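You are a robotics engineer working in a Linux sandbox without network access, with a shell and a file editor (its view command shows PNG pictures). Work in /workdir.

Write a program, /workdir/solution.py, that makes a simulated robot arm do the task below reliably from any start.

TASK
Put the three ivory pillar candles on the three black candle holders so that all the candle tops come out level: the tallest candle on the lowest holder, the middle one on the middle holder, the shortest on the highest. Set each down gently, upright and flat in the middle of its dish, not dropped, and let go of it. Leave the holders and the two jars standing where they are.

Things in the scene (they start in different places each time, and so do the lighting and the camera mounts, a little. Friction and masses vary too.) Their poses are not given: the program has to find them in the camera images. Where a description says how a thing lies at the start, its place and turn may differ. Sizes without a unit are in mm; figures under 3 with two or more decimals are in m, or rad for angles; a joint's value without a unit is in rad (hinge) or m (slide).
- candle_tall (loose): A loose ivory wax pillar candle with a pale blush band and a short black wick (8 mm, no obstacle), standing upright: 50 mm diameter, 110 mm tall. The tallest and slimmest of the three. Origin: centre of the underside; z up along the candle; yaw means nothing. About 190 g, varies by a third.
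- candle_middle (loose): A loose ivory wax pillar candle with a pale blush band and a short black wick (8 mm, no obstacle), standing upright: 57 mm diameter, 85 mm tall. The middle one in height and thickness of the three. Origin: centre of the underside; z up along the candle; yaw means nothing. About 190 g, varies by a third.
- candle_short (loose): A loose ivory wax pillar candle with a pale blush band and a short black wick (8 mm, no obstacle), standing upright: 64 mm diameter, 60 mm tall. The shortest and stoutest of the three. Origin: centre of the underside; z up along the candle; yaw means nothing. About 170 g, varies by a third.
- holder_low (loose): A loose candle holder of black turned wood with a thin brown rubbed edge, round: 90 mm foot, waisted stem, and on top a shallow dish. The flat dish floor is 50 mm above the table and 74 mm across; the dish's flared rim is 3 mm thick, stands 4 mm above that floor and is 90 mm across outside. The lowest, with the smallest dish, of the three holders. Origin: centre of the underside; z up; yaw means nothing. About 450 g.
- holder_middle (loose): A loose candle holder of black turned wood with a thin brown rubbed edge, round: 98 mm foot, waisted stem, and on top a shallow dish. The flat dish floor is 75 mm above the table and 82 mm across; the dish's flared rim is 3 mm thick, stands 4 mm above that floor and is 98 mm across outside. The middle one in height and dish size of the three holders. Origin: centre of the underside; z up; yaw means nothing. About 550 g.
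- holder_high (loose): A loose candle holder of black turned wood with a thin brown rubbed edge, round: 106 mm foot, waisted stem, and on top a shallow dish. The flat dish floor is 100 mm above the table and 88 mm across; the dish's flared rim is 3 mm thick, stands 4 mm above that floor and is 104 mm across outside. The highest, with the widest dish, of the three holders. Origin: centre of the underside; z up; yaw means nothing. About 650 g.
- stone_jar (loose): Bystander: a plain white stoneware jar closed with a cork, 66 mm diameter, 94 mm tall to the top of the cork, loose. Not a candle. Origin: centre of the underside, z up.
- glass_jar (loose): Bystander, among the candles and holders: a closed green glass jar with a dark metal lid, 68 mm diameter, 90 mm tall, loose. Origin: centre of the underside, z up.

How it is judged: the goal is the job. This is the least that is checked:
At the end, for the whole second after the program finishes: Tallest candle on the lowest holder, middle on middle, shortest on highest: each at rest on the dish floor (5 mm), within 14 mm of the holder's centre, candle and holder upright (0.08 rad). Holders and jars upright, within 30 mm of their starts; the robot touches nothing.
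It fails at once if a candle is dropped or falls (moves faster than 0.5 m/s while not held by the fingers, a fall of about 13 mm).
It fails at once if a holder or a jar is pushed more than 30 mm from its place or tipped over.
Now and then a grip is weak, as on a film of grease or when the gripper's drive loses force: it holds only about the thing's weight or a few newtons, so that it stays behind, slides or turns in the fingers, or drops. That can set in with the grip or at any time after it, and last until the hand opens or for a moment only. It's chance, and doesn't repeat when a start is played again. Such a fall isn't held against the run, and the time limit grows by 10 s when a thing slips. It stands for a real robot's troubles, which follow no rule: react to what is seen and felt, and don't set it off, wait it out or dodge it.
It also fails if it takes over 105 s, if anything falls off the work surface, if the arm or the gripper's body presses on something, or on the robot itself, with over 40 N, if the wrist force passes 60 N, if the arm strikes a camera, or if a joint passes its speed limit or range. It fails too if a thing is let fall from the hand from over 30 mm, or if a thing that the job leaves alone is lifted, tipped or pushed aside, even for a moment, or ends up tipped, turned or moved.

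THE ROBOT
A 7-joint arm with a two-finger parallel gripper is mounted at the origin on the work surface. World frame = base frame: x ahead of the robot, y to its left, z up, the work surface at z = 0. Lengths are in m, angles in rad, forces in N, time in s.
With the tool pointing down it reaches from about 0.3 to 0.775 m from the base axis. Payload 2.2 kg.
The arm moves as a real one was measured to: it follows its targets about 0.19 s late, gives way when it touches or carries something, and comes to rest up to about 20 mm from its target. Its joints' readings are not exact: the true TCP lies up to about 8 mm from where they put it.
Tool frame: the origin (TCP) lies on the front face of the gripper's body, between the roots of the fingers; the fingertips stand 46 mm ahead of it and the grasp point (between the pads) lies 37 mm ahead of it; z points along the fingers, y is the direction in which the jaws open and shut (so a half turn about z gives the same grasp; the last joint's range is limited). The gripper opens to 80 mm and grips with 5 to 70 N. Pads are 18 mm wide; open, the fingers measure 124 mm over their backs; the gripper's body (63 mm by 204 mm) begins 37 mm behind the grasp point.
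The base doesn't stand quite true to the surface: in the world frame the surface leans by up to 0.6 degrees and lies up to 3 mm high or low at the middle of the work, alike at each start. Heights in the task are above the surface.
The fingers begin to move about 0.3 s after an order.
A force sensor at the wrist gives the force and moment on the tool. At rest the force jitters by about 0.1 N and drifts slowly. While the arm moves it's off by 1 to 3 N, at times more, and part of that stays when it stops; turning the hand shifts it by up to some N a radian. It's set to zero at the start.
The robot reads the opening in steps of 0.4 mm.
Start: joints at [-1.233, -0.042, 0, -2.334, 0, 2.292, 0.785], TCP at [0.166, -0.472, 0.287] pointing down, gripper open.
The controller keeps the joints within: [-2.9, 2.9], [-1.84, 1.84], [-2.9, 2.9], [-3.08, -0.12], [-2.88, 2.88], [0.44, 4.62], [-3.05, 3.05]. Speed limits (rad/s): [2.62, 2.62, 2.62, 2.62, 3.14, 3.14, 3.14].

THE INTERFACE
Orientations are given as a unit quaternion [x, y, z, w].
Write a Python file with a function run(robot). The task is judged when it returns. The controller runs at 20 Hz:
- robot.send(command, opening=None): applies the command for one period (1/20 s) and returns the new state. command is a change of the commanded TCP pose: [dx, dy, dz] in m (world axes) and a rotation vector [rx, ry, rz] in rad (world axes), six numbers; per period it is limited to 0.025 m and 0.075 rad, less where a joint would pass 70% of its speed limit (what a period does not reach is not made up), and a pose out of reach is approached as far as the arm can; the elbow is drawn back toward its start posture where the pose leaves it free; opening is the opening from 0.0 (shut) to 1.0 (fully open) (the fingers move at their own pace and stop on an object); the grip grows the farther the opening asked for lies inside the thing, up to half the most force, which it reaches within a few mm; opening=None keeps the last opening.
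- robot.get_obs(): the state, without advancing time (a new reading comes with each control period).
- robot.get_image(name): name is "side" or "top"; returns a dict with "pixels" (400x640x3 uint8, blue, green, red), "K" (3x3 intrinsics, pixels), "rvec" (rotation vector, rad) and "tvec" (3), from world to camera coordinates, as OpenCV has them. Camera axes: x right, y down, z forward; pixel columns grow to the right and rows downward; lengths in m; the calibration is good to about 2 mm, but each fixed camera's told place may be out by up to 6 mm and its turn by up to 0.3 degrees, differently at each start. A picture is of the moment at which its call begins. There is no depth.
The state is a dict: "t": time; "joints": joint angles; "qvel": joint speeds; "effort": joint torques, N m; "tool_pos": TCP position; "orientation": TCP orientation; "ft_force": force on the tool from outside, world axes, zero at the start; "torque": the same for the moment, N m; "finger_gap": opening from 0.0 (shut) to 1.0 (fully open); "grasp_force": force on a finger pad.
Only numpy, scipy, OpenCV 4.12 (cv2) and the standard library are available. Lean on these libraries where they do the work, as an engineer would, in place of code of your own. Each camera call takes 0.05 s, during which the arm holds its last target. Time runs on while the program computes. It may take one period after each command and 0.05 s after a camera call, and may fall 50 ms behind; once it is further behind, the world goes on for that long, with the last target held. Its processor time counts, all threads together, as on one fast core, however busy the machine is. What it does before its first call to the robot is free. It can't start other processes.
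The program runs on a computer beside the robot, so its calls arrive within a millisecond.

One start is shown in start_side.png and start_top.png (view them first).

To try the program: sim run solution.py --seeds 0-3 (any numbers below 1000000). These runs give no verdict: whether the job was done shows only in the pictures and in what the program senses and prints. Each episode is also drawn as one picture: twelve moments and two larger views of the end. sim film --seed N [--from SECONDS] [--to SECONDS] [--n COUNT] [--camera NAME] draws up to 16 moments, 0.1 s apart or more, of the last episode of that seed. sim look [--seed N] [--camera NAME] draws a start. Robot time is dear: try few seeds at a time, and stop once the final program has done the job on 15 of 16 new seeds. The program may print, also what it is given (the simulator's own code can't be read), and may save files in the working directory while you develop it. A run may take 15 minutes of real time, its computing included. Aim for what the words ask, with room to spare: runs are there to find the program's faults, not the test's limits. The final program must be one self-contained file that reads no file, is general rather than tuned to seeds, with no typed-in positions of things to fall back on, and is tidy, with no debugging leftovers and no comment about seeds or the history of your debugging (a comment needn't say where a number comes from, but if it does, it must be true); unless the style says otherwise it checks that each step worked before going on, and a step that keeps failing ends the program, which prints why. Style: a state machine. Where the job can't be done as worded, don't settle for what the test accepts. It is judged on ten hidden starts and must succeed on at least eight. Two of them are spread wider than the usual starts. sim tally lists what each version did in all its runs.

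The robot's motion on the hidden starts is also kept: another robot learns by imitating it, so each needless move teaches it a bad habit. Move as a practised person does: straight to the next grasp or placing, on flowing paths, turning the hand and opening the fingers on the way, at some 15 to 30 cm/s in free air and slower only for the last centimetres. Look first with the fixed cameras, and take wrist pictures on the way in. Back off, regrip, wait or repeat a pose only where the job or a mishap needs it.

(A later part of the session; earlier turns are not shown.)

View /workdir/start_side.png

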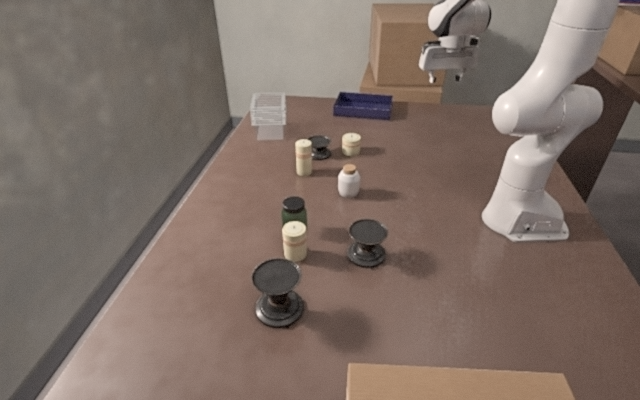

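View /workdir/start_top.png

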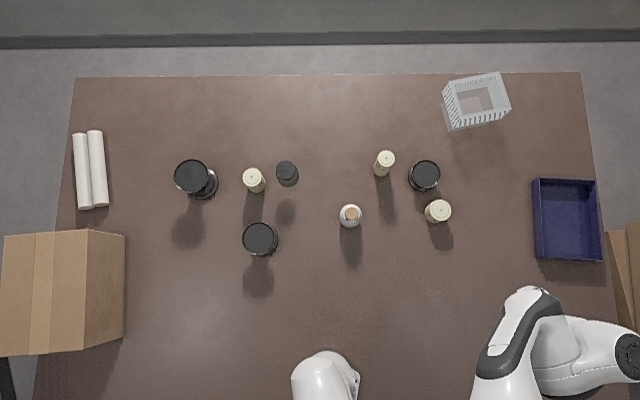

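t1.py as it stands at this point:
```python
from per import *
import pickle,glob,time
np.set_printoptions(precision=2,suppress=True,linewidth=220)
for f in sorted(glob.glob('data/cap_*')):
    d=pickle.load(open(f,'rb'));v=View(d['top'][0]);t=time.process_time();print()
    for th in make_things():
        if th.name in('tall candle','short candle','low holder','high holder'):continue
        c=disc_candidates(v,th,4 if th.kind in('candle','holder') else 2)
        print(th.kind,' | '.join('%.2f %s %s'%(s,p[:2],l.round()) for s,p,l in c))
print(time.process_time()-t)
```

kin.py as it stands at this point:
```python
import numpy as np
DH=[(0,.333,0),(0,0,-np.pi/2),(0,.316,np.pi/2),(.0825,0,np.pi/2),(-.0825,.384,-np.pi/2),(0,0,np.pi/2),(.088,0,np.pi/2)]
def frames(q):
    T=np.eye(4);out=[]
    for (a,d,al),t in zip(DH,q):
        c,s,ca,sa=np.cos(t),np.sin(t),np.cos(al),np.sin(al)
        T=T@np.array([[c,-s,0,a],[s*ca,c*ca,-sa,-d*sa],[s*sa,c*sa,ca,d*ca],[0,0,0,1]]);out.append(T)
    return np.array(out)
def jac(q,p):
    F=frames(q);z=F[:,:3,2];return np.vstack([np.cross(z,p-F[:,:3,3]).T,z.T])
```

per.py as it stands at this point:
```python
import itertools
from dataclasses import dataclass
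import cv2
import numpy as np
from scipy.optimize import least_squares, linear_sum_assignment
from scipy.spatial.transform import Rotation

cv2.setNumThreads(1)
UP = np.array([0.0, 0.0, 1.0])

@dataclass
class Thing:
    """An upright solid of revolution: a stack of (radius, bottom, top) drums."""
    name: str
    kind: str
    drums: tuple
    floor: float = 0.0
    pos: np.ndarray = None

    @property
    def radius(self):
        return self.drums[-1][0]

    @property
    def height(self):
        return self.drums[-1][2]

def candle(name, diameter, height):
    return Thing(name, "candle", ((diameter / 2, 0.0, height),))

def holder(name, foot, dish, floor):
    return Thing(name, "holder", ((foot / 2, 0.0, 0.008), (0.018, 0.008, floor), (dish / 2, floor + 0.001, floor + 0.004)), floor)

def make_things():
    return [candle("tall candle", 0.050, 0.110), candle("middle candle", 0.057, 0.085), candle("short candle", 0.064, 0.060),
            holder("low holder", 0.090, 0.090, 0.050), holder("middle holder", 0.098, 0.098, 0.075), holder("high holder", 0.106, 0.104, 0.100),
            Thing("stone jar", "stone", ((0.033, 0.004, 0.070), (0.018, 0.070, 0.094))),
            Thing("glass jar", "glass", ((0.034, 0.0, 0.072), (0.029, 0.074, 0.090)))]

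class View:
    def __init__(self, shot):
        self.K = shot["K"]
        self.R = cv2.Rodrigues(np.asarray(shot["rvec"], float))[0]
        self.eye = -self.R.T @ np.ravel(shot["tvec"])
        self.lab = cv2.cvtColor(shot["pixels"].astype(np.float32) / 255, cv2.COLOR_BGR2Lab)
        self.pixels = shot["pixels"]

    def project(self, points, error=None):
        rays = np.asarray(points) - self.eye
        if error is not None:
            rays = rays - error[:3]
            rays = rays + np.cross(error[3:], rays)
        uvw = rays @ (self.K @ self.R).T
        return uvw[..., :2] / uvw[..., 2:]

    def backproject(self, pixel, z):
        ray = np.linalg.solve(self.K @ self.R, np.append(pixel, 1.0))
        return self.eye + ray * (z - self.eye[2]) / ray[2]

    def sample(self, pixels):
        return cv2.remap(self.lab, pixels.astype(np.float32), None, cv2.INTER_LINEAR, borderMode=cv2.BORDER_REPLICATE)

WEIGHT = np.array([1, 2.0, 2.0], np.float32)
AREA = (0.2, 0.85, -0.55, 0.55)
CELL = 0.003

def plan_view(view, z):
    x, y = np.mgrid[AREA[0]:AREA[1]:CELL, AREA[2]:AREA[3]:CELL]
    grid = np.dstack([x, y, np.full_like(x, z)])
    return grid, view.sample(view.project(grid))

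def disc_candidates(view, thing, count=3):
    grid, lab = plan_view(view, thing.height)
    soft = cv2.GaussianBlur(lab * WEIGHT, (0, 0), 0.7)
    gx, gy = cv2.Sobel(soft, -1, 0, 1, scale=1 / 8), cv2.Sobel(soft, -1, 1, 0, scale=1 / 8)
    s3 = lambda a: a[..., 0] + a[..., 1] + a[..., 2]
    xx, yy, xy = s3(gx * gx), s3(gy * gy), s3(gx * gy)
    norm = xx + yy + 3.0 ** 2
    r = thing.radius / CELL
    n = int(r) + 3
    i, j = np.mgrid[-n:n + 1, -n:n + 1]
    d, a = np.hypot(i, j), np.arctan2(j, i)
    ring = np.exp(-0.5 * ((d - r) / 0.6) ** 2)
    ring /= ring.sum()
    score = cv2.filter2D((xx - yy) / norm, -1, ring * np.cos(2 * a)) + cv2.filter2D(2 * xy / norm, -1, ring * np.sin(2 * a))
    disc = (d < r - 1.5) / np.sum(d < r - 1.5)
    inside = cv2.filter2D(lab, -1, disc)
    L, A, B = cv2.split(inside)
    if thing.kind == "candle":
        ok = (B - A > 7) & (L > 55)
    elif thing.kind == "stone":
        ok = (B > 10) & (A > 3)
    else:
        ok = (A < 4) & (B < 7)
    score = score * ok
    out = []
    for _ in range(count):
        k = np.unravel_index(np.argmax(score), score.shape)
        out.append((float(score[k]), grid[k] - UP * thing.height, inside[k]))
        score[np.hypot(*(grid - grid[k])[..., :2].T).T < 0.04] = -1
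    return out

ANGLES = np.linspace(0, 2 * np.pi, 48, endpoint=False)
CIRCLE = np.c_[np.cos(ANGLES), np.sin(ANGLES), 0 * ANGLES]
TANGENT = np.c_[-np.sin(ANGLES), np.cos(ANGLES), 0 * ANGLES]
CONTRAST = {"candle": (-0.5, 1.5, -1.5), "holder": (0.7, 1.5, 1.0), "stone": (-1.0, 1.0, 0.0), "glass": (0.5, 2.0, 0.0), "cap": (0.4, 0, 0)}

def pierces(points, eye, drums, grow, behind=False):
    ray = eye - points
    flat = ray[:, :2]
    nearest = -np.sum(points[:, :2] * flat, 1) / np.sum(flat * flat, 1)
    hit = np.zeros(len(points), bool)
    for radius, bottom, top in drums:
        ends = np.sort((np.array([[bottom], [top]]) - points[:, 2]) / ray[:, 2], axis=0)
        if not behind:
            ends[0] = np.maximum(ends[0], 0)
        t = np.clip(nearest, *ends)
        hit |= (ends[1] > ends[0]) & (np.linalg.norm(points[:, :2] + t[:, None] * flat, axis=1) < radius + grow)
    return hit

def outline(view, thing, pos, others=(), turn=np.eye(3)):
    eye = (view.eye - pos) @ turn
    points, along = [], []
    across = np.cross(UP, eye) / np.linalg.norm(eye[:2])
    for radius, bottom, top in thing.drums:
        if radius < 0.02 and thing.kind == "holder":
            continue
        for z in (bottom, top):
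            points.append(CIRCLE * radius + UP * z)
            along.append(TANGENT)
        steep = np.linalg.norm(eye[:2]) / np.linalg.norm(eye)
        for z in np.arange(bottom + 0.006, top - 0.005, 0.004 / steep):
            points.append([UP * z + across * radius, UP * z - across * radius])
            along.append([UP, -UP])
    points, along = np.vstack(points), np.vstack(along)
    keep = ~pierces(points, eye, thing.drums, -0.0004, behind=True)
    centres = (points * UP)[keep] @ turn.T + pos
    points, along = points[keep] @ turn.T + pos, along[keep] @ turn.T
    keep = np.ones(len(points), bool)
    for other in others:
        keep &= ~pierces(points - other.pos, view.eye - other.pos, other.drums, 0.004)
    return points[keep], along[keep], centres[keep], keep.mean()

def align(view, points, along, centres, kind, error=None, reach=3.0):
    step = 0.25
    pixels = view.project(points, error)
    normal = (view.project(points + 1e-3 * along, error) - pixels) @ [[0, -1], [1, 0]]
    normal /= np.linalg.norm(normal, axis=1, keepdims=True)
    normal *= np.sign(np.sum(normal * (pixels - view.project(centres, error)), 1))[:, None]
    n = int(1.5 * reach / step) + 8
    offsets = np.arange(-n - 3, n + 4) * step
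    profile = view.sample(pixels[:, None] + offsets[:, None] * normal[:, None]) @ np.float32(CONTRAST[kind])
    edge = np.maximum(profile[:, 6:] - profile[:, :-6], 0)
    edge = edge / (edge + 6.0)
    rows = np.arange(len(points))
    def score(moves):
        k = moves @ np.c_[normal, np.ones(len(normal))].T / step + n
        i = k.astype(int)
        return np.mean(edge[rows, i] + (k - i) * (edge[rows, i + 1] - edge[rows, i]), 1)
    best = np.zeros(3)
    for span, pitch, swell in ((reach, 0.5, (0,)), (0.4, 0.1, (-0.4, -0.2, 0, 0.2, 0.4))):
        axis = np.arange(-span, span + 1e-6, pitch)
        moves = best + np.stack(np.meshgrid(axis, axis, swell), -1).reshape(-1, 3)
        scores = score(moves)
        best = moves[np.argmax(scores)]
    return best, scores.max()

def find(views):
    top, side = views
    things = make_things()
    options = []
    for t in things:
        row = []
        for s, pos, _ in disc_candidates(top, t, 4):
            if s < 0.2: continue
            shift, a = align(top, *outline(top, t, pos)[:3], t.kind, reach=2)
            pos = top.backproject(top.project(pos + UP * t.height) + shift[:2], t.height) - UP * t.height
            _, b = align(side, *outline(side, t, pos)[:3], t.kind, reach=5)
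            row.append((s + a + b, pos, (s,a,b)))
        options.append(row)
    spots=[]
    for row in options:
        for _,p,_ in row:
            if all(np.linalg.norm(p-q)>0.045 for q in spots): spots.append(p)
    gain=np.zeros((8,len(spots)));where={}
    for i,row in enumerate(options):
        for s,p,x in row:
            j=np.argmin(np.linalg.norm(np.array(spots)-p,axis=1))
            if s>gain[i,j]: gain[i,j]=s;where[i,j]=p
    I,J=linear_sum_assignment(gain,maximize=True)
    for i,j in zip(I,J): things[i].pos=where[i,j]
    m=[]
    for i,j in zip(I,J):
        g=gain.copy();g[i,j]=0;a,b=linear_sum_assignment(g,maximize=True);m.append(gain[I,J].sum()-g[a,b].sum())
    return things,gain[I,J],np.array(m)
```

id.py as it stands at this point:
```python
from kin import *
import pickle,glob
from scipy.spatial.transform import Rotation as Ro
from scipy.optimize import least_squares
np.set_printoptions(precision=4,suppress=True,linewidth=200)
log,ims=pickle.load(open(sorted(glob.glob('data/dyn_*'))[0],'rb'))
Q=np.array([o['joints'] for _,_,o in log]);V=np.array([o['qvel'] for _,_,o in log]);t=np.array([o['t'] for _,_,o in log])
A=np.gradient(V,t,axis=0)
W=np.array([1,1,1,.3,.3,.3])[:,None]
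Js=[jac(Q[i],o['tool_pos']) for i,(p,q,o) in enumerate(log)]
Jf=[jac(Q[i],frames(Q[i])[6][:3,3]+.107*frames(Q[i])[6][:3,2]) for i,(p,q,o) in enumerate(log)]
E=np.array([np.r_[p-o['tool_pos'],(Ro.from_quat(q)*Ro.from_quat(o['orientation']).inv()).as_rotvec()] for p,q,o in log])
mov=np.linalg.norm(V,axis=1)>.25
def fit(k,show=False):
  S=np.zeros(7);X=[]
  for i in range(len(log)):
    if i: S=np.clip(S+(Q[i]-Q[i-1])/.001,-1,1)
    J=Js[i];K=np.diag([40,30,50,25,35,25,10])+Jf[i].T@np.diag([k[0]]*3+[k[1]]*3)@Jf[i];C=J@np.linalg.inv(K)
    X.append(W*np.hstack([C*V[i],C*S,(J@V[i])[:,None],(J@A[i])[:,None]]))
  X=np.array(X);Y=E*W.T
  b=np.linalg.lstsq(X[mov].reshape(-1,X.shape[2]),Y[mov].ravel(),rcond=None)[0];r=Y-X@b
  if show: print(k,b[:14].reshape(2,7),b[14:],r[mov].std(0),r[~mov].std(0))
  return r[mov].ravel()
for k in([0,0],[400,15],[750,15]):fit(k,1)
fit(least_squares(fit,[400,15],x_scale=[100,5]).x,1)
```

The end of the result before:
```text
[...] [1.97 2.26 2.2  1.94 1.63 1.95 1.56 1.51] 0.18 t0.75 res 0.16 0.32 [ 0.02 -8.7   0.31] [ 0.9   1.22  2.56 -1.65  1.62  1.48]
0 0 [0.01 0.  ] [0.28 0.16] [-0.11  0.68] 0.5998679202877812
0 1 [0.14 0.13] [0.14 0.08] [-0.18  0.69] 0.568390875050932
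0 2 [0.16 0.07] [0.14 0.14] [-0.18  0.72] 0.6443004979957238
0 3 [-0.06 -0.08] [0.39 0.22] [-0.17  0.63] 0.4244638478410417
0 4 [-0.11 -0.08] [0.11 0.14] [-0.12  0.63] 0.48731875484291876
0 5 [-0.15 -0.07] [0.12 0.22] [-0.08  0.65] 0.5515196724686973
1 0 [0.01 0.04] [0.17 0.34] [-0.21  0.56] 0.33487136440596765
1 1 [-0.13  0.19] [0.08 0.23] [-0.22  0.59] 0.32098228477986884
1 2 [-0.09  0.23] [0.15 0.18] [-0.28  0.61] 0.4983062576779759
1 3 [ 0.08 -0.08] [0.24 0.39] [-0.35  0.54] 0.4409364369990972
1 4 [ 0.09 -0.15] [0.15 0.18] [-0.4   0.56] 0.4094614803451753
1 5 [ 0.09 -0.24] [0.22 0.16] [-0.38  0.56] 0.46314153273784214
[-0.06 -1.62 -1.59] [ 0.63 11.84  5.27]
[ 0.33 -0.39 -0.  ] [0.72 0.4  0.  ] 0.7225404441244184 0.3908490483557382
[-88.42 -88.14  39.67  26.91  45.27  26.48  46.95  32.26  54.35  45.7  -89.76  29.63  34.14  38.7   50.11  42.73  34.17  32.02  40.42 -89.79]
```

```bash
cd /workdir; cat > t3.py <<'E'
from per import *
import pickle,glob,time,sys
F=sorted(glob.glob('data/cap_*'));rows=[]
for n in (0,1,10,19,4):
    d=pickle.load(open(F[n],'rb'));views=[View(d[c][0]) for c in('top','side')]
    things,g,m=find(views)
    for v in views:
      row=[]
      for t in things:
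        p,a,ce,fr=outline(v,t,t.pos,[o for o in things if o is not t]);sh,sc=align(v,p,a,ce,t.kind,reach=2 if v is views[0] else 5)
        u=v.project(t.pos+UP*t.height/2).round().astype(int);im=cv2.resize(v.pixels[u[1]-30:u[1]+30,u[0]-30:u[0]+30],None,fx=4,fy=4,interpolation=cv2.INTER_CUBIC)
        for q in (v.project(p)+sh[:2]-u+30.5)*4: im[int(q[1])%240,int(q[0])%240]=(0,255,0)
        row.append(im)
      rows.append(np.hstack(row))
cv2.imwrite('m.png',np.vstack(rows[:8]))
E
python3 t3.py
```

View /workdir/m.png

```text
Traceback (most recent call last):
  File "/workdir/t3.py", line 10, in <module>
    p,a,ce,fr=outline(v,t,t.pos,[o for o in things if o is not t]);sh,sc=align(v,p,a,ce,t.kind,reach=2 if v is views[0] else 5)
                                                                         ~~~~~^^^^^^^^^^^^^^^^^^^^^^^^^^^^^^^^^^^^^^^^^^^^^^^^^
  File "/workdir/per.py", line 152, in align
    profile = view.sample(pixels[:, None] + offsets[:, None] * normal[:, None]) @ np.float32(CONTRAST[kind])
              ~~~~~~~~~~~^^^^^^^^^^^^^^^^^^^^^^^^^^^^^^^^^^^^^^^^^^^^^^^^^^^^^^
  File "/workdir/per.py", line 61, in sample
    return cv2.remap(self.lab, pixels.astype(np.float32), None, cv2.INTER_LINEAR, borderMode=cv2.BORDER_REPLICATE)
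           ~~~~~~~~~^^^^^^^^^^^^^^^^^^^^^^^^^^^^^^^^^^^^^^^^^^^^^^^^^^^^^^^^^^^^^^^^^^^^^^^^^^^^^^^^^^^^^^^^^^^^^^
cv2.error: OpenCV(4.12.0) /io/opencv/modules/imgproc/src/imgwarp.cpp:1703: error: (-215:Assertion failed) !_map1.empty() in function 'remap'
```

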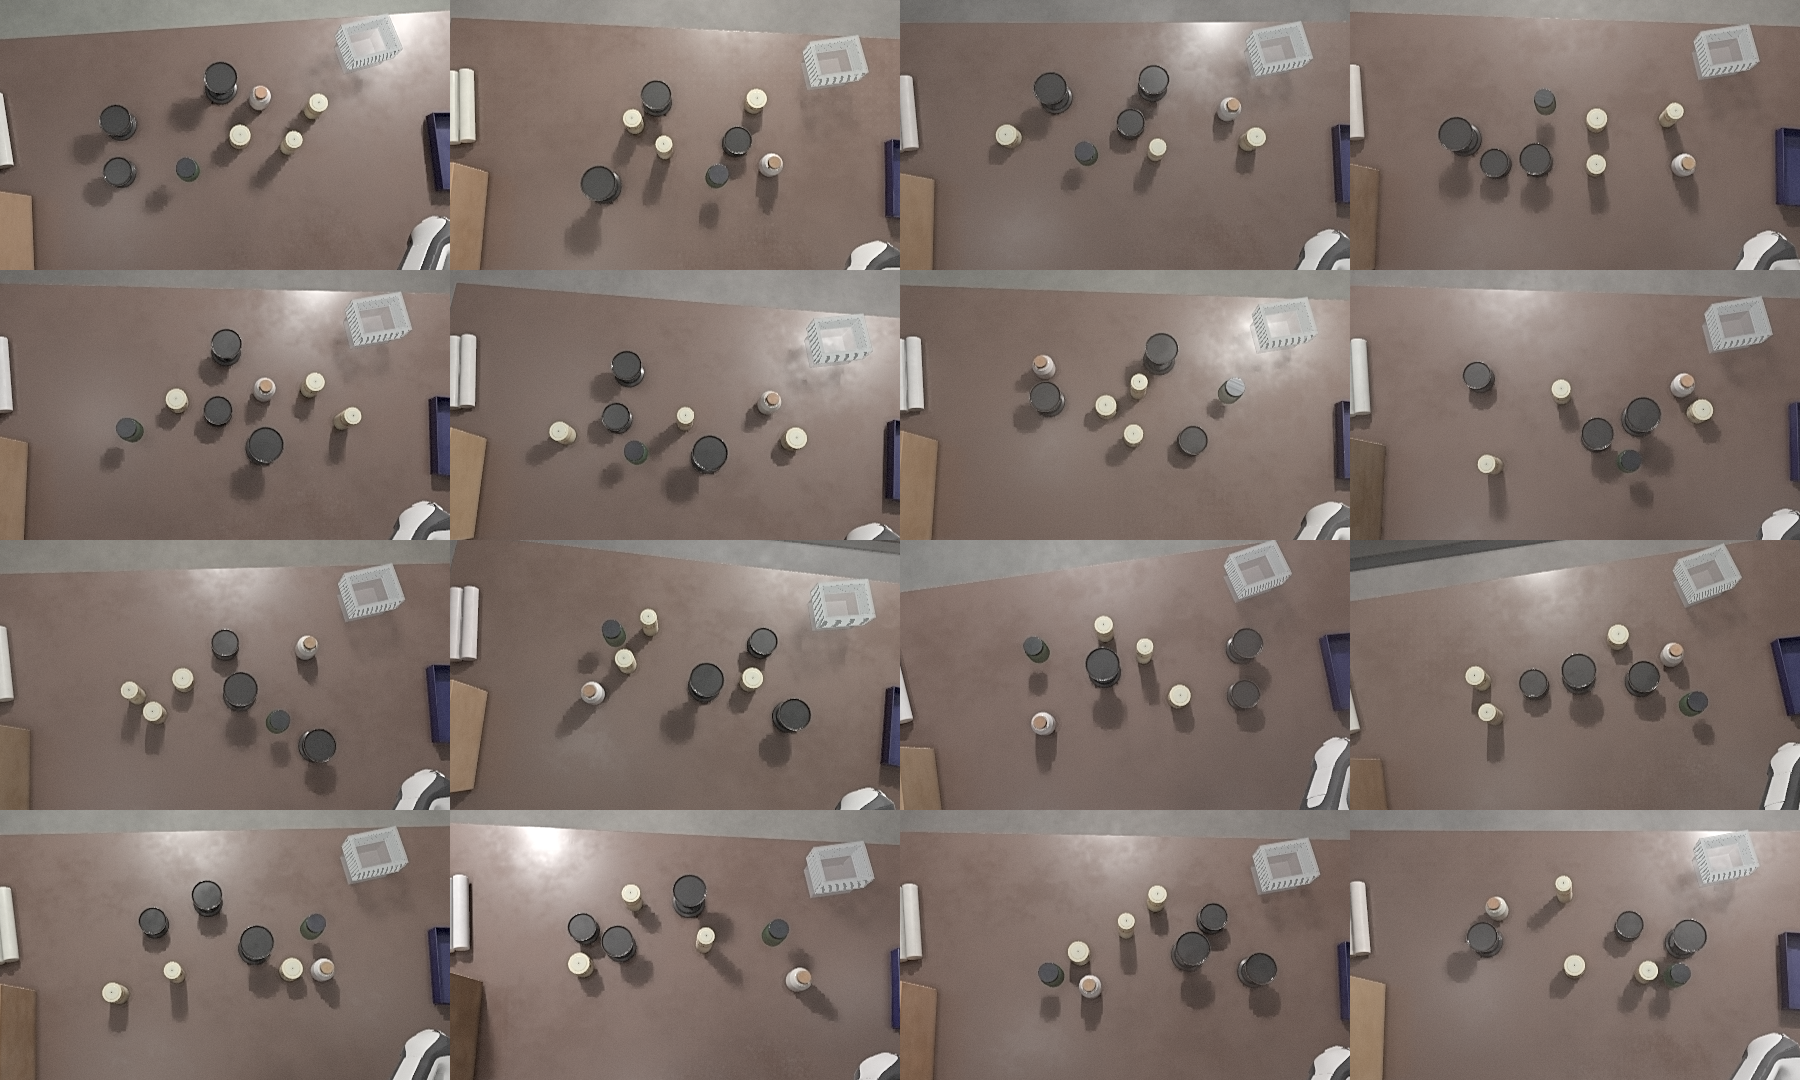

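```bash
cd /workdir; python3 - <<'E'
s=open('per.py').read()
a=s.index('def disc_candidates');b=s.index('ANGLES =')
s=s[:a]+'''TOP_CONTRAST = {"candle": (-0.5, 1.5, -1.5), "holder": (0.5, 2.5, 1.5), "stone": (0.0, -1.0, -1.5), "glass": (0.3, 1.5, 2.5)}
def disc_candidates(view, thing, count=3):
    grid, lab = plan_view(view, thing.height)
    soft = cv2.GaussianBlur(lab @ np.float32(TOP_CONTRAST[thing.kind]), (0, 0), 0.7)
    gx, gy = cv2.Sobel(soft, -1, 0, 1, scale=1 / 8), cv2.Sobel(soft, -1, 1, 0, scale=1 / 8)
    norm = cv2.magnitude(gx, gy) + 3.0
    r = thing.radius / CELL
    n = int(r) + 3
    i, j = np.mgrid[-n:n + 1, -n:n + 1]
    d, a = np.hypot(i, j), np.arctan2(j, i)
    ring = np.exp(-0.5 * ((d - r) / 0.6) ** 2)
    ring /= ring.sum()
    score = cv2.filter2D(gx / norm, -1, ring * np.cos(a)) + cv2.filter2D(gy / norm, -1, ring * np.sin(a))
    inside = cv2.blur(lab, (int(r) | 1,) * 2)
    L, A, B = cv2.split(inside)
    if thing.kind == "candle":
        ok = (B - A > 6) & (A < 3)
    elif thing.kind == "stone":
        ok = (B > 9) & (A > 1)
    else:
        ok = (A < 5) & (B < 7)
    score = score * ok
    out = []
    for _ in range(count):
        k = np.unravel_index(np.argmax(score), score.shape)
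        out.append((float(score[k]), grid[k] - UP * thing.height, inside[k]))
        cv2.circle(score, (int(k[1]), int(k[0])), int(0.06 / CELL), 0, -1)
    return out

'''+s[b:]
s=s.replace('>0.045','>0.065')
open('per.py','w').write(s)
E
python3 t1.py | awk -F'|' '{printf "%s",substr($1,1,11); for(i=2;i<=NF;i++) printf " %s",substr($i,1,5); printf (NF?" ; ":"\n")}'; python3 t2.py; python3 t3.py
```

View /workdir/m.png

```text

candle 0.77  0.68  0.58  0.40 ; holder 0.54  0.49  0.46  0.40 ; stone 0.62   0.24 ; glass 0.51   0.30 ; 
candle 0.77  0.70  0.67  -0.0 ; holder 0.54  0.51  0.42  0.31 ; stone 0.61   0.22 ; glass 0.65   0.32 ; 
candle 0.74  0.69  0.66  0.43 ; holder 0.57  0.52  0.49  0.39 ; stone 0.60   0.26 ; glass 0.61   0.36 ; 
candle 0.74  0.69  0.67  0.16 ; holder 0.54  0.52  0.50  0.32 ; stone 0.56   0.19 ; glass 0.62   0.32 ; 
candle 0.74  0.71  0.68  0.09 ; holder 0.54  0.50  0.42  0.28 ; stone 0.63   0.27 ; glass 0.60   0.35 ; 
candle 0.75  0.70  0.69  0.19 ; holder 0.59  0.45  0.42  0.30 ; stone 0.62   0.22 ; glass 0.55   0.31 ; 
candle 0.73  0.68  0.65  0.00 ; holder 0.47  0.44  0.35  0.28 ; stone 0.58   0.20 ; glass 0.55   0.32 ; 
candle 0.76  0.69  0.67  0.28 ; holder 0.55  0.51  0.46  0.34 ; stone 0.61   0.25 ; glass 0.54   0.30 ; 
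candle 0.73  0.68  0.68  0.11 ; holder 0.57  0.50  0.41  0.38 ; stone 0.63   0.19 ; glass 0.54   0.34 ; 
candle 0.69  0.69  0.68  0.10 ; holder 0.54  0.52  0.40  0.28 ; stone 0.57   0.23 ; glass 0.58   0.38 ; 
candle 0.75  0.71  0.67  0.03 ; holder 0.53  0.40  0.38  0.28 ; stone 0.56   0.21 ; glass 0.45   0.36 ; 
candle 0.74  0.66  0.65  0.00 ; holder 0.53  0.51  0.47  0.26 ; stone 0.59   0.19 ; glass 0.56   0.37 ; 
candle 0.74  0.69  0.65  0.40 ; holder 0.55  0.50  0.48  0.27 ; stone 0.56   0.25 ; glass 0.57   0.33 ; 
candle 0.75  0.71  0.66  0.20 ; holder 0.57  0.52  0.43  0.35 ; stone 0.60   0.26 ; glass 0.60   0.30 ; 
candle 0.73  0.67  0.67  0.08 ; holder 0.47  0.42  0.40  0.38 ; stone 0.63   0.21 ; glass 0.55   0.34 ; 
candle 0.74  0.69  0.68  0.19 ; holder 0.53  0.44  0.42  0.35 ; stone 0.57   0.22 ; glass 0.59   0.36 ; 
candle 0.74  0.68  0.68  0.53 ; holder 0.59  0.46  0.41  0.37 ; stone 0.61   0.21 ; glass 0.60   0.36 ; 
candle 0.74  0.70  0.70  0.15 ; holder 0.57  0.48  0.41  0.40 ; stone 0.60   0.23 ; glass 0.60   0.31 ; 
candle 0.72  0.69  0.66  0.09 ; holder 0.54  0.44  0.44  0.33 ; stone 0.64   0.28 ; glass 0.59   0.37 ; 
candle 0.76  0.70  0.65  0.30 ; holder 0.55  0.47  0.37  0.36 ; stone 0.57   0.26 ; glass 0.50   0.29 ; 0.114895544 ; [1.63 1.84 1.97 1.57 1.59 1.66 1.51 1.52] 0.36 t0.50 res 0.31 0.79 [ 0.59 -5.92 -5.03] [ 1.46 -1.74 -1.33  0.9   0.99 -1.05]
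[2.17 2.09 2.14 1.38 1.6  1.59 1.97 1.81] 0.17 t0.37 res 0.27 0.53 [-0.28 -2.6   0.91] [-0.19  0.3  -0.85 -0.93  0.18 -3.18]
[2.01 2.03 2.22 1.53 1.56 1.74 1.98 1.95] 0.41 t0.37 res 0.2 0.43 [-0.56 -0.03  2.5 ] [-2.18 -0.16 -1.06  0.51 -1.68 -3.32]
[1.88 1.86 2.15 1.53 1.45 1.41 1.74 1.82] 0.14 t0.35 res 0.47 1.39 [ -0.    11.93 -17.67] [-0.18 -1.87 -5.07  3.55 -2.53 -4.29]
[1.96 1.91 2.06 1.66 1.6  1.64 1.64 1.79] 0.45 t0.35 res 0.14 0.26 [-0.07 -3.72 -9.86] [-0.18  1.19  2.04 -0.77 -0.21 -4.86]
[2.01 2.09 1.99 1.49 1.26 1.49 1.74 1.56] 0.04 t0.36 res 1.07 2.88 [-0.   47.94 25.23] [ 3.   -4.43 -6.14  5.1  -0.04 -0.37]
[2.01 2.02 2.02 1.56 1.28 1.61 1.65 1.71] 0.33 t0.35 res 0.55 1.68 [ -0.06 -11.79   7.48] [-3.89  3.03  4.5   0.7   0.42 -4.35]
[2.06 2.1  2.06 1.51 1.61 1.48 1.9  1.75] 0.55 t0.36 res 0.17 0.32 [-0.98 -0.09 -9.01] [-0.13  1.96  0.7  -1.49 -0.02 -1.13]
[1.89 1.94 2.03 1.66 1.12 1.72 1.78 1.71] 0.11 t0.35 res 0.2 0.35 [ 0.35  0.86 -2.07] [ 1.76 -0.28  0.48  0.17  1.61  1.26]
[1.9  2.   1.93 1.43 1.12 1.83 1.37 1.79] 0.07 t0.37 res 0.88 2.66 [ -0.91  12.2  -21.2 ] [ 2.83 -1.32 -5.4   4.9  -1.82 -3.82]
[1.95 2.01 2.02 1.65 1.27 1.71 1.25 1.59] 0.44 t0.36 res 0.53 1.03 [ -0.06  -8.86 -19.  ] [ 0.65  1.16  1.76 -4.65  0.83  4.15]
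[1.99 2.03 1.76 1.54 1.56 1.09 1.79 1.61] 0.12 t0.37 res 0.35 0.99 [ 1.44 -9.1  -5.58] [ 1.54 -0.54  0.82 -0.72  2.09 -0.34]
[2.04 2.07 2.01 1.78 1.54 1.8  1.75 1.82] 0.49 t0.36 res 0.11 0.21 [ 0.4  -1.43  3.31] [ 0.66 -0.98  0.22  1.16  0.71 -2.18]
[1.88 2.12 1.87 1.74 1.67 1.77 1.84 1.74] 0.44 t0.36 res 0.19 0.51 [-0.86 -2.64  3.02] [-1.06  1.96  1.24 -0.31  0.48 -3.12]
[1.77 1.97 2.15 1.07 1.45 1.68 1.92 1.85] 0.26 t0.35 res 0.22 0.41 [-0.42 -4.14 -0.92] [ 1.37  0.54  1.48  0.1   0.94 -0.8 ]
[1.99 2.   2.05 1.65 1.56 1.61 1.67 1.88] 0.49 t0.36 res 0.26 0.59 [0.21 1.22 1.35] [-2.63 -0.95 -3.14  1.55 -2.73 -1.99]
[2.06 2.08 2.18 1.81 1.4  1.76 1.9  1.76] 0.32 t0.35 res 0.22 0.5 [ -0.47 -19.71   3.49] [-1.01  2.29  2.8  -1.11  0.72 -4.65]
[2.12 1.97 2.16 1.65 1.32 1.67 1.93 1.78] 0.42 t0.34 res 0.32 0.55 [-0.31 -6.86 -1.82] [-0.42  0.72  0.07 -0.01 -0.24 -1.9 ]
[1.96 2.02 2.03 1.57 1.43 1.15 1.85 1.82] 0.16 t0.37 res 0.19 0.48 [ 1.44 -0.84  3.45] [ 1.13 -1.5   0.47  1.22  1.35 -1.58]
[1.8  2.08 2.03 1.7  1.13 1.66 1.44 1.46] 0.4 t0.42 res 0.26 0.54 [-0.17 -3.54 -7.51] [ 0.01  2.12  3.79 -3.14  0.96 -0.72]
0 0 [ 0.12 -0.02] [0.23 0.2 ] [-0.11  0.68] 0.5998679202877812
0 1 [0.16 0.1 ] [0.34 0.26] [-0.17  0.69] 0.568390875050932
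0 2 [0.23 0.05] [0.19 0.19] [-0.19  0.72] 0.6443004979957238
0 3 [-0.1   0.01] [0.37 0.55] [-0.14  0.62] 0.3481356505494997
0 4 [-0.36 -0.17] [0.59 0.55] [-0.23  0.53] 0.3397426201115013
0 5 [-0.05  0.04] [0.18 0.21] [-0.11  0.63] 0.4273375960798772
1 0 [0.01 0.18] [0.19 0.34] [-0.21  0.56] 0.33265923399572794
1 1 [-0.11  0.18] [0.26 0.4 ] [-0.22  0.59] 0.32098228477986884
1 2 [-0.07  0.35] [0.17 0.34] [-0.27  0.6 ] 0.4983062576779759
1 3 [ 0.03 -0.15] [0.49 0.42] [-0.34  0.52] 0.3176224425395229
1 4 [ 0.19 -0.44] [0.48 0.84] [-0.31  0.5 ] 0.19141610026678577
1 5 [-0.02 -0.09] [0.19 0.34] [-0.35  0.55] 0.32863790044991553
[-0.04 -0.36 -2.45] [ 0.64 13.08 10.12]
[ 0.33 -0.39 -0.  ] [0.71 0.4  0.  ] 0.7222489830174575 0.3908490483557382
[30.   29.61 39.8  26.36 45.9  28.58 39.34 33.26 54.41 31.61 33.59 25.41 34.14 38.53 47.93 42.82 34.17 36.59 40.48 25.46]
```

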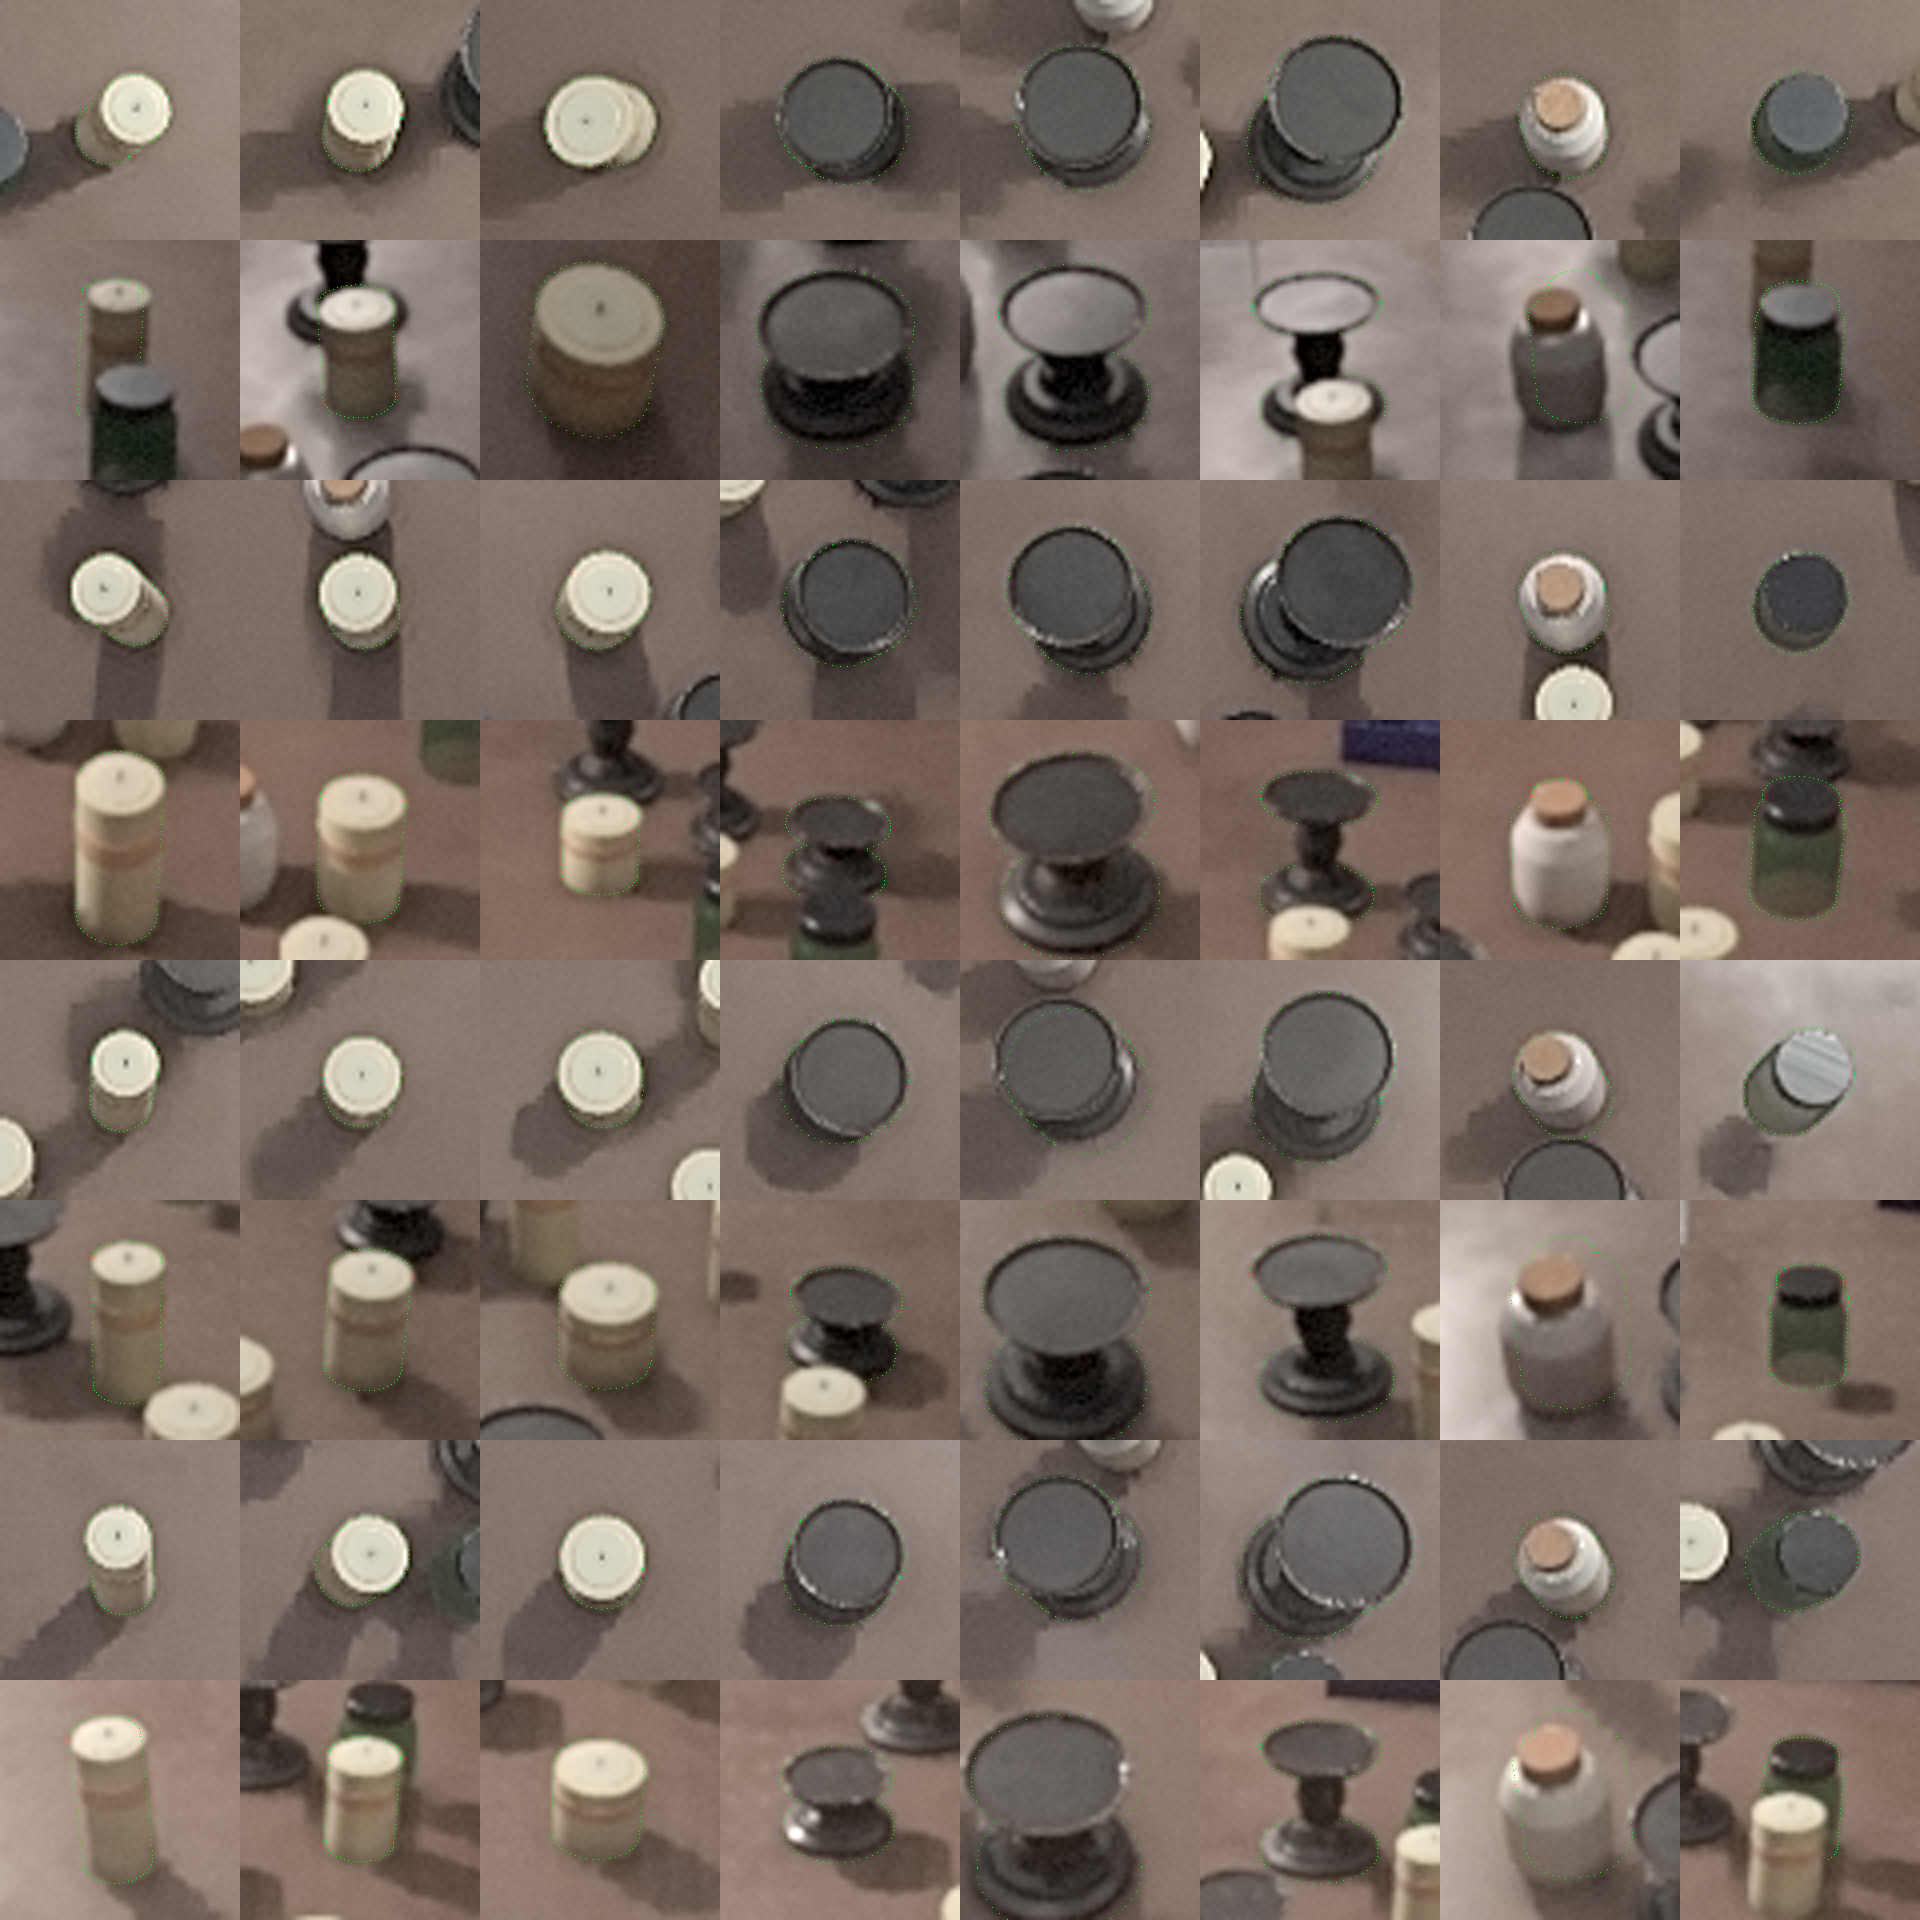

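```bash
cd /workdir; python3 - <<'E'
s=open('per.py').read()
s=s.replace("((reach, 0.5, (0,)), (0.4, 0.1, (-0.4, -0.2, 0, 0.2, 0.4)))","((reach, 0.5, (-0.2,)), (0.4, 0.1, (-0.4, -0.2, 0, 0.2, 0.4)))")
s=s.replace("""    for t in things:
        row = []
        for s, pos, _ in disc_candidates(top, t, 4):
            if s < 0.2: continue
            shift, a = align(top, *outline(top, t, pos)[:3], t.kind, reach=2)""","""    cands = {t.kind: disc_candidates(top, t, 5 if t.kind in ('holder','candle') else 3) for t in (things[1], things[4], things[6], things[7])}
    for t in things:
        row = []
        for s, pos, _ in cands[t.kind]:
            if s < 0.2: continue
            shift, a = align(top, *outline(top, t, pos)[:3], t.kind, reach=12 if t.kind == 'holder' else 5)""").replace("row.append((s + a + b","row.append(((s if t.kind in('stone','glass') else a) + a + b")
open('per.py','w').write(s)
E
python3 t2.py
cat > cap_fit.py <<'E'
from per import *
from kin import *
import pickle,glob
np.set_printoptions(precision=2,suppress=True,linewidth=220)
D=[]
for n,f in enumerate(sorted(glob.glob('data/dyn_*'))):
    log,ims=pickle.load(open(f,'rb'))
    for c,o,im in ims[2:]:
        if c!='top':continue
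        v=View(im);T=frames(o['joints'])[5];u=v.project((T@[.088,.08,0,1])[:3])
        L=v.lab[...,0];m=cv2.morphologyEx((L<58).astype('u1'),cv2.MORPH_OPEN,np.ones((3,3)))
        cs=cv2.findContours(m,cv2.RETR_LIST,cv2.CHAIN_APPROX_NONE)[0]
        cs=[c for c in cs if 400<cv2.contourArea(c)<2500 and cv2.pointPolygonTest(c,tuple(u),True)>0]
        if not cs: print('none');continue
        c=max(cs,key=cv2.contourArea);print(u,cv2.fitEllipse(c));D.append((n,v,T,c[:,0].astype(float)))
def res(x):
    r=[]
    for n,v,T,c in D:
        R=T[:3,:3]@Rotation.from_rotvec([0,0,x[3]]).as_matrix();C=(T@np.r_[x[:3],1])[:3]
        rays=np.linalg.solve(v.K@v.R,np.c_[c,np.ones(len(c))].T).T;P=v.eye+rays*((C-v.eye)@R[:,1]/(rays@R[:,1]))[:,None]
        l=(P-C)@R;r.append((np.hypot(l[:,0]/x[4],l[:,2]/x[5])-1)*30)
    return np.hstack(r)
s=least_squares(res,[.088,.08,0,0,.03,.03],x_scale=.01,loss='soft_l1');print(s.x*1e3,s.fun.std())
E
python3 cap_fit.py
```

```text
[1.54 1.85 2.06 1.64 1.65 1.84 1.53 1.53] 0.31 t0.69 res 0.28 0.74 [ 0.47 -5.74 -4.52] [ 1.47 -1.56 -1.23  1.17  1.06 -1.11]
[2.18 2.06 2.1  1.6  1.81 1.76 1.99 1.81] 0.46 t1.04 res 0.21 0.45 [-0.36 -5.47 -0.07] [-0.26  0.62 -0.25 -0.99  0.19 -3.31]
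[1.94 1.95 2.2  1.69 1.74 1.97 2.01 1.95] 0.53 t1.17 res 0.26 0.56 [-0.92  2.11  2.65] [-1.73 -0.44 -1.82  1.61 -1.85 -3.53]
[1.77 1.8  2.13 1.72 1.81 1.83 1.78 1.83] 0.46 t0.64 res 0.27 0.47 [ -0.3    2.76 -12.86] [ 0.51 -0.22  0.18 -0.69  0.43  1.31]
[1.91 1.79 2.01 1.67 1.75 1.77 1.68 1.8 ] 0.34 t0.57 res 0.13 0.27 [-0.08 -4.25 -9.8 ] [ 0.04  1.14  2.06 -0.77  0.01 -4.33]
[1.98 2.09 1.83 1.79 1.59 1.67 1.82 1.56] 0.4 t0.64 res 0.18 0.36 [ 0.06 -4.97 -7.18] [ 4.15 -0.45  0.27 -0.25  2.98  2.25]
[1.99 1.96 1.98 1.71 1.54 1.74 1.74 1.72] 0.45 t0.53 res 0.18 0.37 [  0.35 -14.56  -1.88] [-1.51 -0.11 -0.31  1.02 -1.23 -1.61]
[2.04 2.07 1.99 1.64 1.73 1.61 1.93 1.75] 0.44 t0.86 res 0.16 0.33 [-0.96 -0.6  -8.81] [-0.22  1.94  0.7  -1.49  0.03 -1.32]
[1.8  1.87 1.98 1.81 1.67 1.89 1.82 1.73] 0.37 t0.89 res 0.17 0.29 [ 0.19 -4.98 -4.13] [ 2.27 -0.98 -0.65  0.87  1.58  1.49]
[1.84 2.05 1.72 1.66 1.67 2.04 1.52 1.8 ] 0.4 t0.92 res 0.16 0.36 [-0.19 -5.27 -5.39] [ 1.95  0.4   1.08  0.71  2.01 -2.29]
[1.88 1.95 1.97 1.77 1.63 1.98 1.34 1.59] 0.43 t0.48 res 0.23 0.45 [ 0.09 -5.58 -5.52] [-0.81  0.44  0.28 -1.54 -0.53 -0.85]
[1.98 1.96 1.73 1.67 1.65 1.6  1.85 1.61] 0.27 t0.69 res 0.39 0.74 [ 0.7  -7.96 -3.69] [ 1.88 -0.87  0.74  0.84  1.81 -0.75]
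[2.04 2.01 1.9  1.93 1.55 2.02 1.83 1.82] 0.36 t0.60 res 0.12 0.31 [ 0.39 -1.29  3.94] [ 0.61 -0.89  0.49  1.07  0.82 -2.09]
[1.84 2.13 1.75 1.89 1.88 2.   1.89 1.75] 0.32 t0.70 res 0.18 0.49 [-0.87 -2.37  2.92] [-1.01  1.91  1.15 -0.23  0.46 -3.22]
[1.7  1.86 2.1  1.46 1.56 2.   1.95 1.86] 0.37 t0.73 res 0.25 0.5 [-0.2  -0.38 -1.59] [ 1.17 -0.58 -0.32  0.61  0.73 -2.39]
[1.93 1.94 1.92 1.74 1.74 1.91 1.77 1.89] 0.61 t0.74 res 0.24 0.59 [0.29 0.41 0.98] [-2.61 -0.94 -3.07  1.42 -2.64 -1.67]
[2.03 2.06 2.18 1.95 1.87 2.06 1.96 1.76] 0.5 t0.62 res 0.15 0.31 [ -0.34 -15.71  -0.19] [-0.61  1.09  0.74 -0.44 -0.03 -4.28]
[2.12 1.81 2.05 1.79 1.62 1.82 1.95 1.79] 0.46 t0.72 res 0.27 0.44 [-0.21 -7.93 -3.11] [-0.34  0.6   0.1  -0.28 -0.08 -1.41]
[1.86 1.98 1.95 1.77 1.5  1.67 1.87 1.84] 0.37 t0.46 res 0.16 0.28 [1.16 2.48 2.49] [ 1.81 -2.36 -0.82  2.33  0.97 -1.46]
[1.74 2.01 2.08 1.78 1.48 1.96 1.51 1.47] 0.32 t0.68 res 0.25 0.48 [-0.09 -5.64 -3.43] [ 0.45  2.35  4.59 -3.53  1.33  1.16]
0 0 [0.09 0.03] [0.14 0.15] [-0.12  0.68] 0.5995196187376727
0 1 [0.16 0.13] [0.11 0.1 ] [-0.18  0.69] 0.5710525191072746
0 2 [0.2  0.12] [0.13 0.15] [-0.23  0.72] 0.6389417059151244
0 3 [-0.13 -0.12] [0.16 0.16] [-0.19  0.62] 0.424791281853897
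0 4 [-0.17 -0.09] [0.13 0.14] [-0.25  0.61] 0.48812715889272934
0 5 [-0.16 -0.08] [0.11 0.24] [-0.12  0.65] 0.5521891939625396
1 0 [-0.04  0.13] [0.15 0.19] [-0.25  0.56] 0.3328352337863397
1 1 [-0.13  0.22] [0.08 0.2 ] [-0.24  0.6 ] 0.3456052501654032
1 2 [-0.14  0.3 ] [0.17 0.18] [-0.35  0.61] 0.5107918627607271
1 3 [ 0.13 -0.15] [0.17 0.21] [-0.53  0.54] 0.4405199294324919
1 4 [ 0.1  -0.22] [0.13 0.19] [-0.57  0.57] 0.41597800488257497
1 5 [ 0.1  -0.26] [0.23 0.15] [-0.5   0.57] 0.47813918346095297
[-0.04 -4.25 -2.96] [0.52 4.86 4.43]
[ 0.33 -0.39 -0.  ] [0.71 0.4  0.  ] 0.722895093692176 0.3908490483557382
[29.94 29.61 39.8  27.02 45.73 25.28 46.66 33.   53.7  46.21 29.95 30.4  34.18 38.53 49.54 42.12 33.04 31.7  38.79 26.49]
none
[435.15 104.23] ((432.847900390625, 108.67919158935547), (24.063508987426758, 31.574668884277344), 108.15937042236328)
none
none
none
none
none
none
none
none
[326.69 190.58] ((325.8627624511719, 196.49734497070312), (25.180686950683594, 33.76548767089844), 92.39981079101562)
none
none
none
[ 77.61  78.58  -1.86 -68.17  28.22  32.78] 2.7961265724485447
```

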